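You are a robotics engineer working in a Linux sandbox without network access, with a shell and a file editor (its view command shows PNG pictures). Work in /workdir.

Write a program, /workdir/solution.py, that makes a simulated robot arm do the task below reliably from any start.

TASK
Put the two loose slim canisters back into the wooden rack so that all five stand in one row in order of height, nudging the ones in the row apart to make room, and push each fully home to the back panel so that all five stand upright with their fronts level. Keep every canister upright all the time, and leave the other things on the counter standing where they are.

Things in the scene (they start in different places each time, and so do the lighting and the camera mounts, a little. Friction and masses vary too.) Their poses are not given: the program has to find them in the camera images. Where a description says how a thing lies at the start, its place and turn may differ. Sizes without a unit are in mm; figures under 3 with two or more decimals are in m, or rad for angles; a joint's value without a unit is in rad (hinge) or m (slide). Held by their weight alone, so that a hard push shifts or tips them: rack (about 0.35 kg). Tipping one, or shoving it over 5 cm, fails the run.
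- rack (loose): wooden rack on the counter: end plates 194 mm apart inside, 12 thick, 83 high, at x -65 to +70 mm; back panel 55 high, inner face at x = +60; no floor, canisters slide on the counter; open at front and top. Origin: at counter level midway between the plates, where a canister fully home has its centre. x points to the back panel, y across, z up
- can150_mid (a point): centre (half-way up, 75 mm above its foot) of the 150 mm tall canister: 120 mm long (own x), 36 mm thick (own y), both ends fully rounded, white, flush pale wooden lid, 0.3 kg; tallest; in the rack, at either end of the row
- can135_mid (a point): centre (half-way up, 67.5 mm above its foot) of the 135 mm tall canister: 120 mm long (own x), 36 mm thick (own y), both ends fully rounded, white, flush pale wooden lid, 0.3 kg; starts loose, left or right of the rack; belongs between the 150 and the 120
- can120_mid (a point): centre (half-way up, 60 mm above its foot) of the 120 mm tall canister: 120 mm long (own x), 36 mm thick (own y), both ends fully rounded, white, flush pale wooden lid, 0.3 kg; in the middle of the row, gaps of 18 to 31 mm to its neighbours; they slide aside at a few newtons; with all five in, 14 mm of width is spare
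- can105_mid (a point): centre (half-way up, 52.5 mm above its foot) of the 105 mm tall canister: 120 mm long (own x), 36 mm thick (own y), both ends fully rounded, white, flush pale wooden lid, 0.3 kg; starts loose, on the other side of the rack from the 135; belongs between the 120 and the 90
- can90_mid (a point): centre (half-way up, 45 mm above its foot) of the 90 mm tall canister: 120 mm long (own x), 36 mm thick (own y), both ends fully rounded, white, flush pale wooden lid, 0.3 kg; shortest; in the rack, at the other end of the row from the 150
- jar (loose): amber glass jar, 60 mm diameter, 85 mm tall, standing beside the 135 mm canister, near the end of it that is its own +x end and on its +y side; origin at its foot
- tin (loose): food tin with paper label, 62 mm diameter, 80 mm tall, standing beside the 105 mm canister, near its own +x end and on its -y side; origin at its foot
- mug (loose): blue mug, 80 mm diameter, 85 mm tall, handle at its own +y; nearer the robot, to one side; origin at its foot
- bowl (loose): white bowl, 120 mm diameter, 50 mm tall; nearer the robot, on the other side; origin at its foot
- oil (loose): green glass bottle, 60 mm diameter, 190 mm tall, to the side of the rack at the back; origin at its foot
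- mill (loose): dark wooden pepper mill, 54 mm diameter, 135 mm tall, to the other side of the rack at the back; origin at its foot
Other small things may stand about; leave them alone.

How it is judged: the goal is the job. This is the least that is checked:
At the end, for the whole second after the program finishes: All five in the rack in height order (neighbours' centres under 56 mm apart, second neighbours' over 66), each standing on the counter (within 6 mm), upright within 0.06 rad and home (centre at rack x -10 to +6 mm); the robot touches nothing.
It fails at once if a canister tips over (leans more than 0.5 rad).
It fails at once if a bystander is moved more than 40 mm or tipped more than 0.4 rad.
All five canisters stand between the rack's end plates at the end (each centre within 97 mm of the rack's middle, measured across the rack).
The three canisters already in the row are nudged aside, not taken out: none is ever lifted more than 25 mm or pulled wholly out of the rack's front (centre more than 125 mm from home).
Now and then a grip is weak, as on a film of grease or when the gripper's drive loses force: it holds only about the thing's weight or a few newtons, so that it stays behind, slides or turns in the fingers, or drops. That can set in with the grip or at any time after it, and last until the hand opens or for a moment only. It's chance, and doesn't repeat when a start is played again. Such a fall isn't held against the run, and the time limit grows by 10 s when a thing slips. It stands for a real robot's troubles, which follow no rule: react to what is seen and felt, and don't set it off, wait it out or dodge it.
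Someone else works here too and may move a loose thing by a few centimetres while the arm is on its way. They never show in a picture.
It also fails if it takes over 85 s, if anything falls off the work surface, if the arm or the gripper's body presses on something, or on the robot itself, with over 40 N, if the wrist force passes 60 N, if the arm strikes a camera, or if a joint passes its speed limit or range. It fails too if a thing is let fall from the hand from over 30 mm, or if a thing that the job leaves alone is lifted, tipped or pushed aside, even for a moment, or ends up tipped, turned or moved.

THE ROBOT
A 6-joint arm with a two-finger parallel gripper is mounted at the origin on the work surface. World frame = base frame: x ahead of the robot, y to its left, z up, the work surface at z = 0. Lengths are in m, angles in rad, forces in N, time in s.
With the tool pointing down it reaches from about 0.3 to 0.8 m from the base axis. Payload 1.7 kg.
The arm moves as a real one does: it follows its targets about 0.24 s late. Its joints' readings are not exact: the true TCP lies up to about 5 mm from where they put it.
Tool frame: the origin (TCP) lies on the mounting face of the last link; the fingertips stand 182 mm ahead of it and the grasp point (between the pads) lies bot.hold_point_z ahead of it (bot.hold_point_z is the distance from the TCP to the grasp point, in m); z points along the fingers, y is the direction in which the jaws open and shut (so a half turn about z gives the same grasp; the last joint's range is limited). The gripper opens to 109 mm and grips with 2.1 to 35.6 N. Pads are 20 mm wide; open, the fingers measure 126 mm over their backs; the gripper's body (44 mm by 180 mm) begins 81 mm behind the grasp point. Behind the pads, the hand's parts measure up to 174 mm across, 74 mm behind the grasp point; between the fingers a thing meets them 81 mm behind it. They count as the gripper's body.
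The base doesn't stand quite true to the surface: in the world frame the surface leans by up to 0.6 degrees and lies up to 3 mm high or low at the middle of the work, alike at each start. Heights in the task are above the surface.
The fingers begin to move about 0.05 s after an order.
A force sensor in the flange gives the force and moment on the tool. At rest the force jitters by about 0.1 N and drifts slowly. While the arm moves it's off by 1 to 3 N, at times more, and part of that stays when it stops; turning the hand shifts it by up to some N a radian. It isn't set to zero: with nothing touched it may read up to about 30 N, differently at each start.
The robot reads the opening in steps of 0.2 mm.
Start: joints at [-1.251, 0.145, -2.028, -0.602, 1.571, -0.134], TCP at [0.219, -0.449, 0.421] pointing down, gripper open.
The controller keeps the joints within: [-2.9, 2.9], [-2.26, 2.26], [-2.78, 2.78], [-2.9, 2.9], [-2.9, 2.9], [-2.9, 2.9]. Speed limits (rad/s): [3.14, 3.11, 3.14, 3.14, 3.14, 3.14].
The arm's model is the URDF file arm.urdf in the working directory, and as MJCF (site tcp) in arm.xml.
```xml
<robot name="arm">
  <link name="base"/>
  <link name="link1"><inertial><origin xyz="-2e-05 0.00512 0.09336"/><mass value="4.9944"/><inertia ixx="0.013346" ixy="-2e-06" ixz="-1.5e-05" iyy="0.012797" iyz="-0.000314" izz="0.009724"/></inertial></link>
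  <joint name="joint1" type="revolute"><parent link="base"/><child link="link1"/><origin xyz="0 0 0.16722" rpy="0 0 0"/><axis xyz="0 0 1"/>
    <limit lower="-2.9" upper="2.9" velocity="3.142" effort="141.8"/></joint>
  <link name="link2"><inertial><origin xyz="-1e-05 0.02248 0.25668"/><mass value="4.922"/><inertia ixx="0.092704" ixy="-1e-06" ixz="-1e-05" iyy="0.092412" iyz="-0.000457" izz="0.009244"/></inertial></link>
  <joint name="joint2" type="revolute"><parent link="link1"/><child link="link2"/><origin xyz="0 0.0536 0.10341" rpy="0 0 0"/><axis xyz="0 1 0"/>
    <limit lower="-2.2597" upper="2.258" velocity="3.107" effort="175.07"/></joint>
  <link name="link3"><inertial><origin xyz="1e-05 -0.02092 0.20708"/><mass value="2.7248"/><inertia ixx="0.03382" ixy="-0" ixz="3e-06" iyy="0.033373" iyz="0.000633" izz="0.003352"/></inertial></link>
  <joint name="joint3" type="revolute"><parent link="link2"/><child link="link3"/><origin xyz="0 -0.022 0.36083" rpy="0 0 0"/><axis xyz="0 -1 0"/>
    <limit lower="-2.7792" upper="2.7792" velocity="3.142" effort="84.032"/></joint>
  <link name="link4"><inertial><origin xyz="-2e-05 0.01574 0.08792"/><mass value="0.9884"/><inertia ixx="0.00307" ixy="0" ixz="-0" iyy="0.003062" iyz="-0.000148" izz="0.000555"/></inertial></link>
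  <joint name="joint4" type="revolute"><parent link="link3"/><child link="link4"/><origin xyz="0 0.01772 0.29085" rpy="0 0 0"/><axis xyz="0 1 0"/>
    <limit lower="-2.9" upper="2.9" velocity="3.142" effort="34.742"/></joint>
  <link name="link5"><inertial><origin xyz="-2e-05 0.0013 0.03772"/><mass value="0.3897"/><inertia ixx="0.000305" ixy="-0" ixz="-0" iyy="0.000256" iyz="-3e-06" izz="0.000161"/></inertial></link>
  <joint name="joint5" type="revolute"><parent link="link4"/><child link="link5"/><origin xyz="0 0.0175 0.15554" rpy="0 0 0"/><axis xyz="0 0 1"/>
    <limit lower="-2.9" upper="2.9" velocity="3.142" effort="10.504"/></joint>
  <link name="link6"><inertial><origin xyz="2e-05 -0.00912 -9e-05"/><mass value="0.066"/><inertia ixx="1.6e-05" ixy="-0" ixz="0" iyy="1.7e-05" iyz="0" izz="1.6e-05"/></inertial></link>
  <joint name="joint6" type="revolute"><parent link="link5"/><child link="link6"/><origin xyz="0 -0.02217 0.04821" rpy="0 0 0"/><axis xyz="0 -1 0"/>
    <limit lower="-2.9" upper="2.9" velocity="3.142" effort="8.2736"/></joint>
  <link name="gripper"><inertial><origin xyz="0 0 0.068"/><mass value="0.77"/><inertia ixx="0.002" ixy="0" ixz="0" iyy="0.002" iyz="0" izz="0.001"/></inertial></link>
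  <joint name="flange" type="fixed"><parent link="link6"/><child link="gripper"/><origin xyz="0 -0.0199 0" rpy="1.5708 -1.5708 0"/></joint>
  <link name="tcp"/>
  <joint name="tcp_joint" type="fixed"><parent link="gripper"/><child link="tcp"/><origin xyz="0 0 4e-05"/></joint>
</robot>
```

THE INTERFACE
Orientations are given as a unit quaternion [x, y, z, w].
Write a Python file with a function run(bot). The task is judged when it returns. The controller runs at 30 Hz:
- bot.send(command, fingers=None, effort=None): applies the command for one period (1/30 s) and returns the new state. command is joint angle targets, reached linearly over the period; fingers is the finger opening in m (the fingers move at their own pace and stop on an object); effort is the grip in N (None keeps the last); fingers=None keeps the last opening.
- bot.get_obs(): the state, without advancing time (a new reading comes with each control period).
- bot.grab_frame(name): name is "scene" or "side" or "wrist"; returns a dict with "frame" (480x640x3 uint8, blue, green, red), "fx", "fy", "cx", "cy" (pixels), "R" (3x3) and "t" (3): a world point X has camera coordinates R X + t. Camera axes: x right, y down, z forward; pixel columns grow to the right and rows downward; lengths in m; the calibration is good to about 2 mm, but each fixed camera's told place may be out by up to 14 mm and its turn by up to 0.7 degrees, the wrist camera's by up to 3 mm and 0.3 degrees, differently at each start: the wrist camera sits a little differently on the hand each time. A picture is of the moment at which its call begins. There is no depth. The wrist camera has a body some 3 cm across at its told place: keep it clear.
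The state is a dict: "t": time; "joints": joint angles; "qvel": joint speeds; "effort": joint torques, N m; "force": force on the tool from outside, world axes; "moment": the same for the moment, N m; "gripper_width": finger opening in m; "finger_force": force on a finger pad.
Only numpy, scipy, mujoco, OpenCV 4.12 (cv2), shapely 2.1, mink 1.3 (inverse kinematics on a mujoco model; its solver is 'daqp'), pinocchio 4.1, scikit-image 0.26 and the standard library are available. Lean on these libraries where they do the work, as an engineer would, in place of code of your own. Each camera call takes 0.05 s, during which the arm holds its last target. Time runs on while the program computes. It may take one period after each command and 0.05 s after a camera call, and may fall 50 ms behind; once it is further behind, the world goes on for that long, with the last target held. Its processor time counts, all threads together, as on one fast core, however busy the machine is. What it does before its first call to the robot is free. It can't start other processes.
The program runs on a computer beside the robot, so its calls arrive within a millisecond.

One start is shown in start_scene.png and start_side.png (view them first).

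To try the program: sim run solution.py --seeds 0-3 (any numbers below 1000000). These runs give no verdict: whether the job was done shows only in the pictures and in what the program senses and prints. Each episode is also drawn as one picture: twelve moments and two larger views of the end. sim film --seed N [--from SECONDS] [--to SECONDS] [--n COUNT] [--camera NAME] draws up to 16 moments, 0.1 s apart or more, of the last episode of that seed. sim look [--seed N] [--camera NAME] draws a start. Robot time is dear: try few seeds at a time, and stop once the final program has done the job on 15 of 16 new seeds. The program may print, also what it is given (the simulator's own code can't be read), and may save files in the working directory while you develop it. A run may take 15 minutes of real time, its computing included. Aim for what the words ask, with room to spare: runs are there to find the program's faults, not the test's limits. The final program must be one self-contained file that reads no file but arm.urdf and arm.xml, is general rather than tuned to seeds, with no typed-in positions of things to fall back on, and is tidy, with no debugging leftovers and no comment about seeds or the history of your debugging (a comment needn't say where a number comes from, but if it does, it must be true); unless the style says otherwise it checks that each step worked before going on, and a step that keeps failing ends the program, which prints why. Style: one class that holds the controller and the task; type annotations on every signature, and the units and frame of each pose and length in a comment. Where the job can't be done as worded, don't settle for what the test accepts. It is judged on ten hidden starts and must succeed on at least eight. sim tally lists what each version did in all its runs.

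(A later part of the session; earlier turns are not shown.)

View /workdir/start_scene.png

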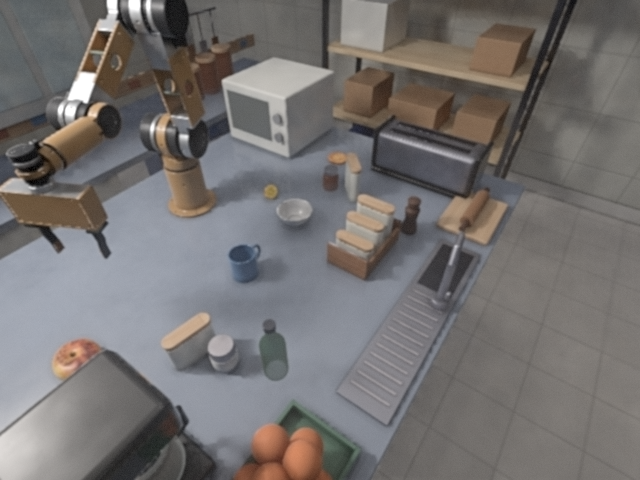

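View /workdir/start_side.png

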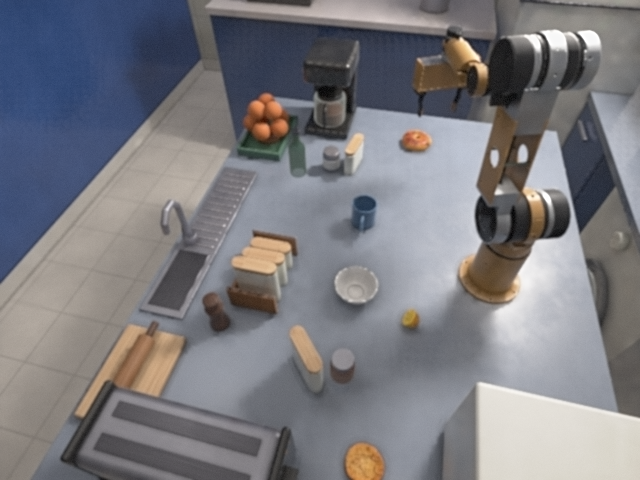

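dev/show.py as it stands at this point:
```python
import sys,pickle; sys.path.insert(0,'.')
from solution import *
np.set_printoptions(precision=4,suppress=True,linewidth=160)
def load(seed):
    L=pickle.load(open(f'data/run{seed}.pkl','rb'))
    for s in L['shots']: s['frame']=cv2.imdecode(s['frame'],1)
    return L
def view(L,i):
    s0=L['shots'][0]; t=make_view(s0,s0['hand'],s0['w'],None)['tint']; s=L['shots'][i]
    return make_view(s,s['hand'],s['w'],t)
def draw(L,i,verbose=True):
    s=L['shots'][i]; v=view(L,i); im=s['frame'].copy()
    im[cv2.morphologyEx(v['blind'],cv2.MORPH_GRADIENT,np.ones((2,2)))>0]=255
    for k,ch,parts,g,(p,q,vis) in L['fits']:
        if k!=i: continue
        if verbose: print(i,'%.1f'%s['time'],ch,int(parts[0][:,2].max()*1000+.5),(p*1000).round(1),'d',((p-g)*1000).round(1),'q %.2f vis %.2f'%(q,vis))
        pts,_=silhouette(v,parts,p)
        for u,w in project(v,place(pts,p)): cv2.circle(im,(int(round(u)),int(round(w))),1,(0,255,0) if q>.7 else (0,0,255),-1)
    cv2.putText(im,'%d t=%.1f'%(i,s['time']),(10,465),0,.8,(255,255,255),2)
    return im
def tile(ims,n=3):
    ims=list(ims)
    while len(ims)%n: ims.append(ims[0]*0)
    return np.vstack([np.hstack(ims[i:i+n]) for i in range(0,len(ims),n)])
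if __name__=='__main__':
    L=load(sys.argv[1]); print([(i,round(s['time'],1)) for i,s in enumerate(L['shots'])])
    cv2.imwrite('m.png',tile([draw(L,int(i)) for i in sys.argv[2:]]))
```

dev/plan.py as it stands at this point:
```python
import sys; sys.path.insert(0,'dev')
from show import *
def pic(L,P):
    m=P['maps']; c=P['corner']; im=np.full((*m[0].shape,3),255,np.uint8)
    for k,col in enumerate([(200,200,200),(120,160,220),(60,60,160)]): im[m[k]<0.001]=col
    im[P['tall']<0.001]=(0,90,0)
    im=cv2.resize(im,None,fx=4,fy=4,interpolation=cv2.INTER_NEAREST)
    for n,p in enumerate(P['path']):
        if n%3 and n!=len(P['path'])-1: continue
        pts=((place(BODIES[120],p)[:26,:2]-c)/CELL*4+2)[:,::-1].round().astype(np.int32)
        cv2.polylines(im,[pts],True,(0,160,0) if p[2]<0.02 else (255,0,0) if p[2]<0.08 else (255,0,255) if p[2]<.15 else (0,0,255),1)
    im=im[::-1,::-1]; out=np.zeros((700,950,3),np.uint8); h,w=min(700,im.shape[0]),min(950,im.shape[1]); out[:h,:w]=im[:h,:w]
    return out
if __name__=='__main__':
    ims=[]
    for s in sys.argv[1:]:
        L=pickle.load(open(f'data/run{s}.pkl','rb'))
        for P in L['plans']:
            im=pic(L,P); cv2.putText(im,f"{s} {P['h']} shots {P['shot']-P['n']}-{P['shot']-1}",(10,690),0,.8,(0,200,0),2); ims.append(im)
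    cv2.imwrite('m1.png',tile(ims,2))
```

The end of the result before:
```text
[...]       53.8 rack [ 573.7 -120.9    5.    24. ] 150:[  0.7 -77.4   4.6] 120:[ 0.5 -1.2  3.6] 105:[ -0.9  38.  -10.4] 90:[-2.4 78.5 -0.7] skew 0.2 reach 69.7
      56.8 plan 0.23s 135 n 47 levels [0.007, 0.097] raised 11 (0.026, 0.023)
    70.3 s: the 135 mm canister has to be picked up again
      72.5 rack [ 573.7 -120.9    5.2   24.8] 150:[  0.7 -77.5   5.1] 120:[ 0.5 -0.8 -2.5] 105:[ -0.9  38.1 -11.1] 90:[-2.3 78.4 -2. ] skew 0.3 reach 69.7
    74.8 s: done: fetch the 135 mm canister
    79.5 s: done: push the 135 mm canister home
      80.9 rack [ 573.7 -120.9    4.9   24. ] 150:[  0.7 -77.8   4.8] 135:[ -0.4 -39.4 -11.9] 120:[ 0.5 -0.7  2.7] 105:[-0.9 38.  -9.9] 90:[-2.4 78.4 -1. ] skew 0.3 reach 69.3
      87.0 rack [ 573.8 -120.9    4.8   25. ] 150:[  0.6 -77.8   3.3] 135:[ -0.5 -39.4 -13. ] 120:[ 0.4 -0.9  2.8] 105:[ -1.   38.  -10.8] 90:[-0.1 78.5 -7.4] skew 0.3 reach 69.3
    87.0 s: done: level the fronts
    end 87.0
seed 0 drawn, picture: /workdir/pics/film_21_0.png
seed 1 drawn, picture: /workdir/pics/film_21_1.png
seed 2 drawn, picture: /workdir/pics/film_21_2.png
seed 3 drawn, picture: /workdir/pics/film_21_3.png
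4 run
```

```bash
cd /workdir; cat > dev/held.py <<'E'
import sys; sys.path.insert(0,'dev')
from show import *
seed=sys.argv[1]; L=load(seed); g=np.array(L['log']); ims=[]
for a in sys.argv[2:]:
    t0,t1=map(float,a.split(':'))
    for k,ch,parts,gs,(p,q,vis) in L['fits']:
        s=L['shots'][k]
        if t0<=s['time']<=t1 and ch=='paleness':
            r=g[np.argmin(np.abs(g[:,0]-s['time']))]
            print(k,'%.2f'%s['time'],int(parts[0][:,2].max()*1000+.5),'inhand',(relative(s['hand'],p)*1000).round(1),'d',((p-gs)*1000).round(1),'q %.2f vis %.2f'%(q,vis),'handz %.3f ff %.1f w %.4f'%(s['hand'][2],r[15],r[14]))
    m=g[(g[:,0]>t0)&(g[:,0]<t1)]; print('ff',m[:,15].round(0).astype(int).tolist())
E
python dev/held.py 0 7.3:9.1 48:51; python dev/held.py 1 30.2:32; python dev/held.py 3 30:33 48:51 67:70; python dev/plan.py 0 1 2 3
```

View /workdir/m1.png

```text
12 7.30 150 inhand [  -0.     0.4 -168.1   -1.3] d [ 0.1 -0.   0.  -1. ] q 0.99 vis 0.87 handz 0.171 ff 0.0 w 0.0541
13 7.48 150 inhand [  -0.1    0.2 -154.7   -0.5] d [-0.1  0.  -0.2  0.1] q 0.98 vis 0.82 handz 0.158 ff 0.0 w 0.0541
14 7.67 150 inhand [   0.6   -0.1 -137.5   -0. ] d [ 0.3 -0.1  0.3  0.8] q 0.88 vis 0.75 handz 0.141 ff 0.0 w 0.0541
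15 7.85 150 inhand [   0.    -0.1 -129.2    2.6] d [-0.2  0.1  0.1  2.6] q 0.96 vis 0.64 handz 0.133 ff 0.0 w 0.0541
16 8.27 150 inhand [  -0.2   -0.9 -127.7   13.2] d [-0.4 -0.8  1.4 10.6] q 0.97 vis 0.36 handz 0.133 ff 30.0 w 0.0358
18 9.03 150 inhand [  -0.4   -0.7 -134.1   16.5] d [-0.2  0.3 -6.4  3.2] q 0.95 vis 0.38 handz 0.137 ff 30.0 w 0.0358
ff [0, 0, 0, 0, 0, 0, 0, 0, 0, 0, 0, 0, 0, 0, 0, 0, 0, 0, 0, 0, 0, 30, 30, 30, 30, 30, 30, 30, 30, 30, 30, 30, 30, 30, 30, 30, 30, 30, 30, 30, 30, 30, 30]
105 48.68 135 inhand [  -0.4    0.  -113.4  -17.5] d [  0.    0.6  -1.9 -12.2] q 0.86 vis 0.20 handz 0.211 ff 30.0 w 0.0358
106 48.73 135 inhand [  -0.4   -0.  -113.3  -17. ] d [  0.    0.6  -1.8 -11.7] q 0.95 vis 0.20 handz 0.212 ff 30.0 w 0.0358
ff [30, 30, 30, 30, 30, 30, 30, 30, 30, 30, 30, 30, 30, 30, 30, 30, 30, 30, 30, 30, 30, 30, 30, 30, 30, 30, 30, 30, 30, 30, 30, 30, 30, 30, 30, 30, 30, 30, 30, 30, 30, 30, 30, 30, 30, 30, 30, 30, 30, 30, 30, 30, 30, 30, 30, 30, 30, 30, 30, 30, 30, 30, 30, 30, 30, 30, 30, 30, 30, 30, 30, 30, 30, 30, 30, 0, 0, 0, 0, 0, 0, 0, 0, 0, 0, 0, 0]
ff [30, 30, 30, 30, 30, 30, 30, 30, 30, 30, 30, 30, 30, 30, 30, 30, 30, 30, 30, 30, 30, 30, 30, 30, 30, 30, 30, 30, 30, 30, 30, 30, 30, 30, 30, 30, 30, 30, 30, 30, 30, 30, 30, 30, 30, 30, 30, 30, 30, 30, 30, 30, 30]
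67 30.25 105 inhand [ -0.   -0.1 -81.3  11.4] d [-0.1 -0.2 -0.1  8.3] q 1.00 vis 0.19 handz 0.183 ff 30.0 w 0.0358
68 30.30 105 inhand [ -0.   -0.2 -81.2  14.7] d [-0.1 -0.3 -0.  11.6] q 1.00 vis 0.19 handz 0.183 ff 30.0 w 0.0358
ff [30, 30, 30, 30, 30, 30, 30, 30, 30, 30, 30, 30, 30, 30, 30, 30, 30, 30, 30, 30, 30, 30, 30, 30, 30, 30, 30, 30, 30, 30, 30, 30, 30, 30, 30, 30, 30, 30, 30, 30, 30, 30, 30, 30, 30, 30, 30, 30, 30, 30, 30, 30, 30, 30, 30, 30, 30, 30, 30, 30, 30, 30, 30, 30, 30, 30, 30, 30, 30, 30, 30, 30, 30, 0, 0, 0, 0, 0, 0, 0, 0, 0, 0, 0, 0, 0, 0]
93 48.02 135 inhand [  26.6    0.5 -152.3    0.2] d [-0.  -0.   0.1 -0.5] q 0.97 vis 1.00 handz 0.156 ff 0.0 w 0.0541
94 48.20 135 inhand [  26.8    0.3 -137.9    0.1] d [-0.   0.1 -0.  -0.1] q 0.99 vis 1.00 handz 0.142 ff 0.0 w 0.0541
95 48.38 135 inhand [  26.5   -0.1 -121.6   -0.8] d [-0.   0.2 -0.2 -0.4] q 1.00 vis 0.94 handz 0.125 ff 0.0 w 0.0541
96 48.57 135 inhand [  26.3    0.1 -111.9   -0. ] d [0.  0.1 0.1 1.2] q 1.00 vis 0.80 handz 0.115 ff 0.0 w 0.0541
97 48.98 135 inhand [  26.2    0.2 -111.    -1.2] d [-0.1 -0.1  0.4 -1.4] q 1.00 vis 0.55 handz 0.115 ff 30.0 w 0.0358
98 49.53 135 inhand [  26.1    0.3 -116.2   -6. ] d [-0.1 -0.1 -5.1 -4.9] q 0.97 vis 0.57 handz 0.122 ff 30.0 w 0.0358
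99 49.58 135 inhand [  26.     0.4 -116.7   -7.1] d [-0.1 -0.2 -5.7 -5.9] q 0.98 vis 0.56 handz 0.123 ff 30.0 w 0.0358
ff [0, 0, 0, 0, 0, 0, 0, 0, 0, 0, 0, 0, 0, 0, 0, 0, 0, 0, 0, 0, 0, 0, 30, 30, 30, 30, 30, 30, 30, 30, 30, 30, 30, 30, 30, 30, 30, 30, 30, 10, 10, 10, 10, 10, 10, 10, 10, 10, 10, 10, 10, 10, 10, 10, 10, 10, 30, 0, 0, 0, 0, 0, 0, 0, 0, 0, 0, 0, 0, 0, 0, 0, 0, 0, 0, 0, 0, 0, 0]
146 67.77 135 inhand [  26.3    0.3 -110.5    3.8] d [0.2 0.  0.4 4.3] q 1.00 vis 0.18 handz 0.212 ff 30.0 w 0.0358
147 67.82 135 inhand [  26.3    0.3 -110.5    3.9] d [0.2 0.  0.3 4.5] q 1.00 vis 0.18 handz 0.212 ff 30.0 w 0.0358
ff [30, 30, 30, 30, 30, 30, 30, 30, 30, 30, 30, 30, 30, 30, 30, 30, 30, 30, 30, 30, 30, 30, 30, 30, 30, 30, 30, 30, 30, 30, 30, 30, 30, 30, 30, 30, 30, 30, 30, 30, 30, 30, 30, 30, 30, 30, 30, 30, 30, 30, 30, 30, 30, 30, 30, 30, 30, 30, 30, 30, 30, 30, 30, 30, 30, 30, 30, 30, 30, 30, 30, 30, 30, 30, 30, 30, 30, 30, 30, 30, 30, 30, 30, 30, 30, 30]
```

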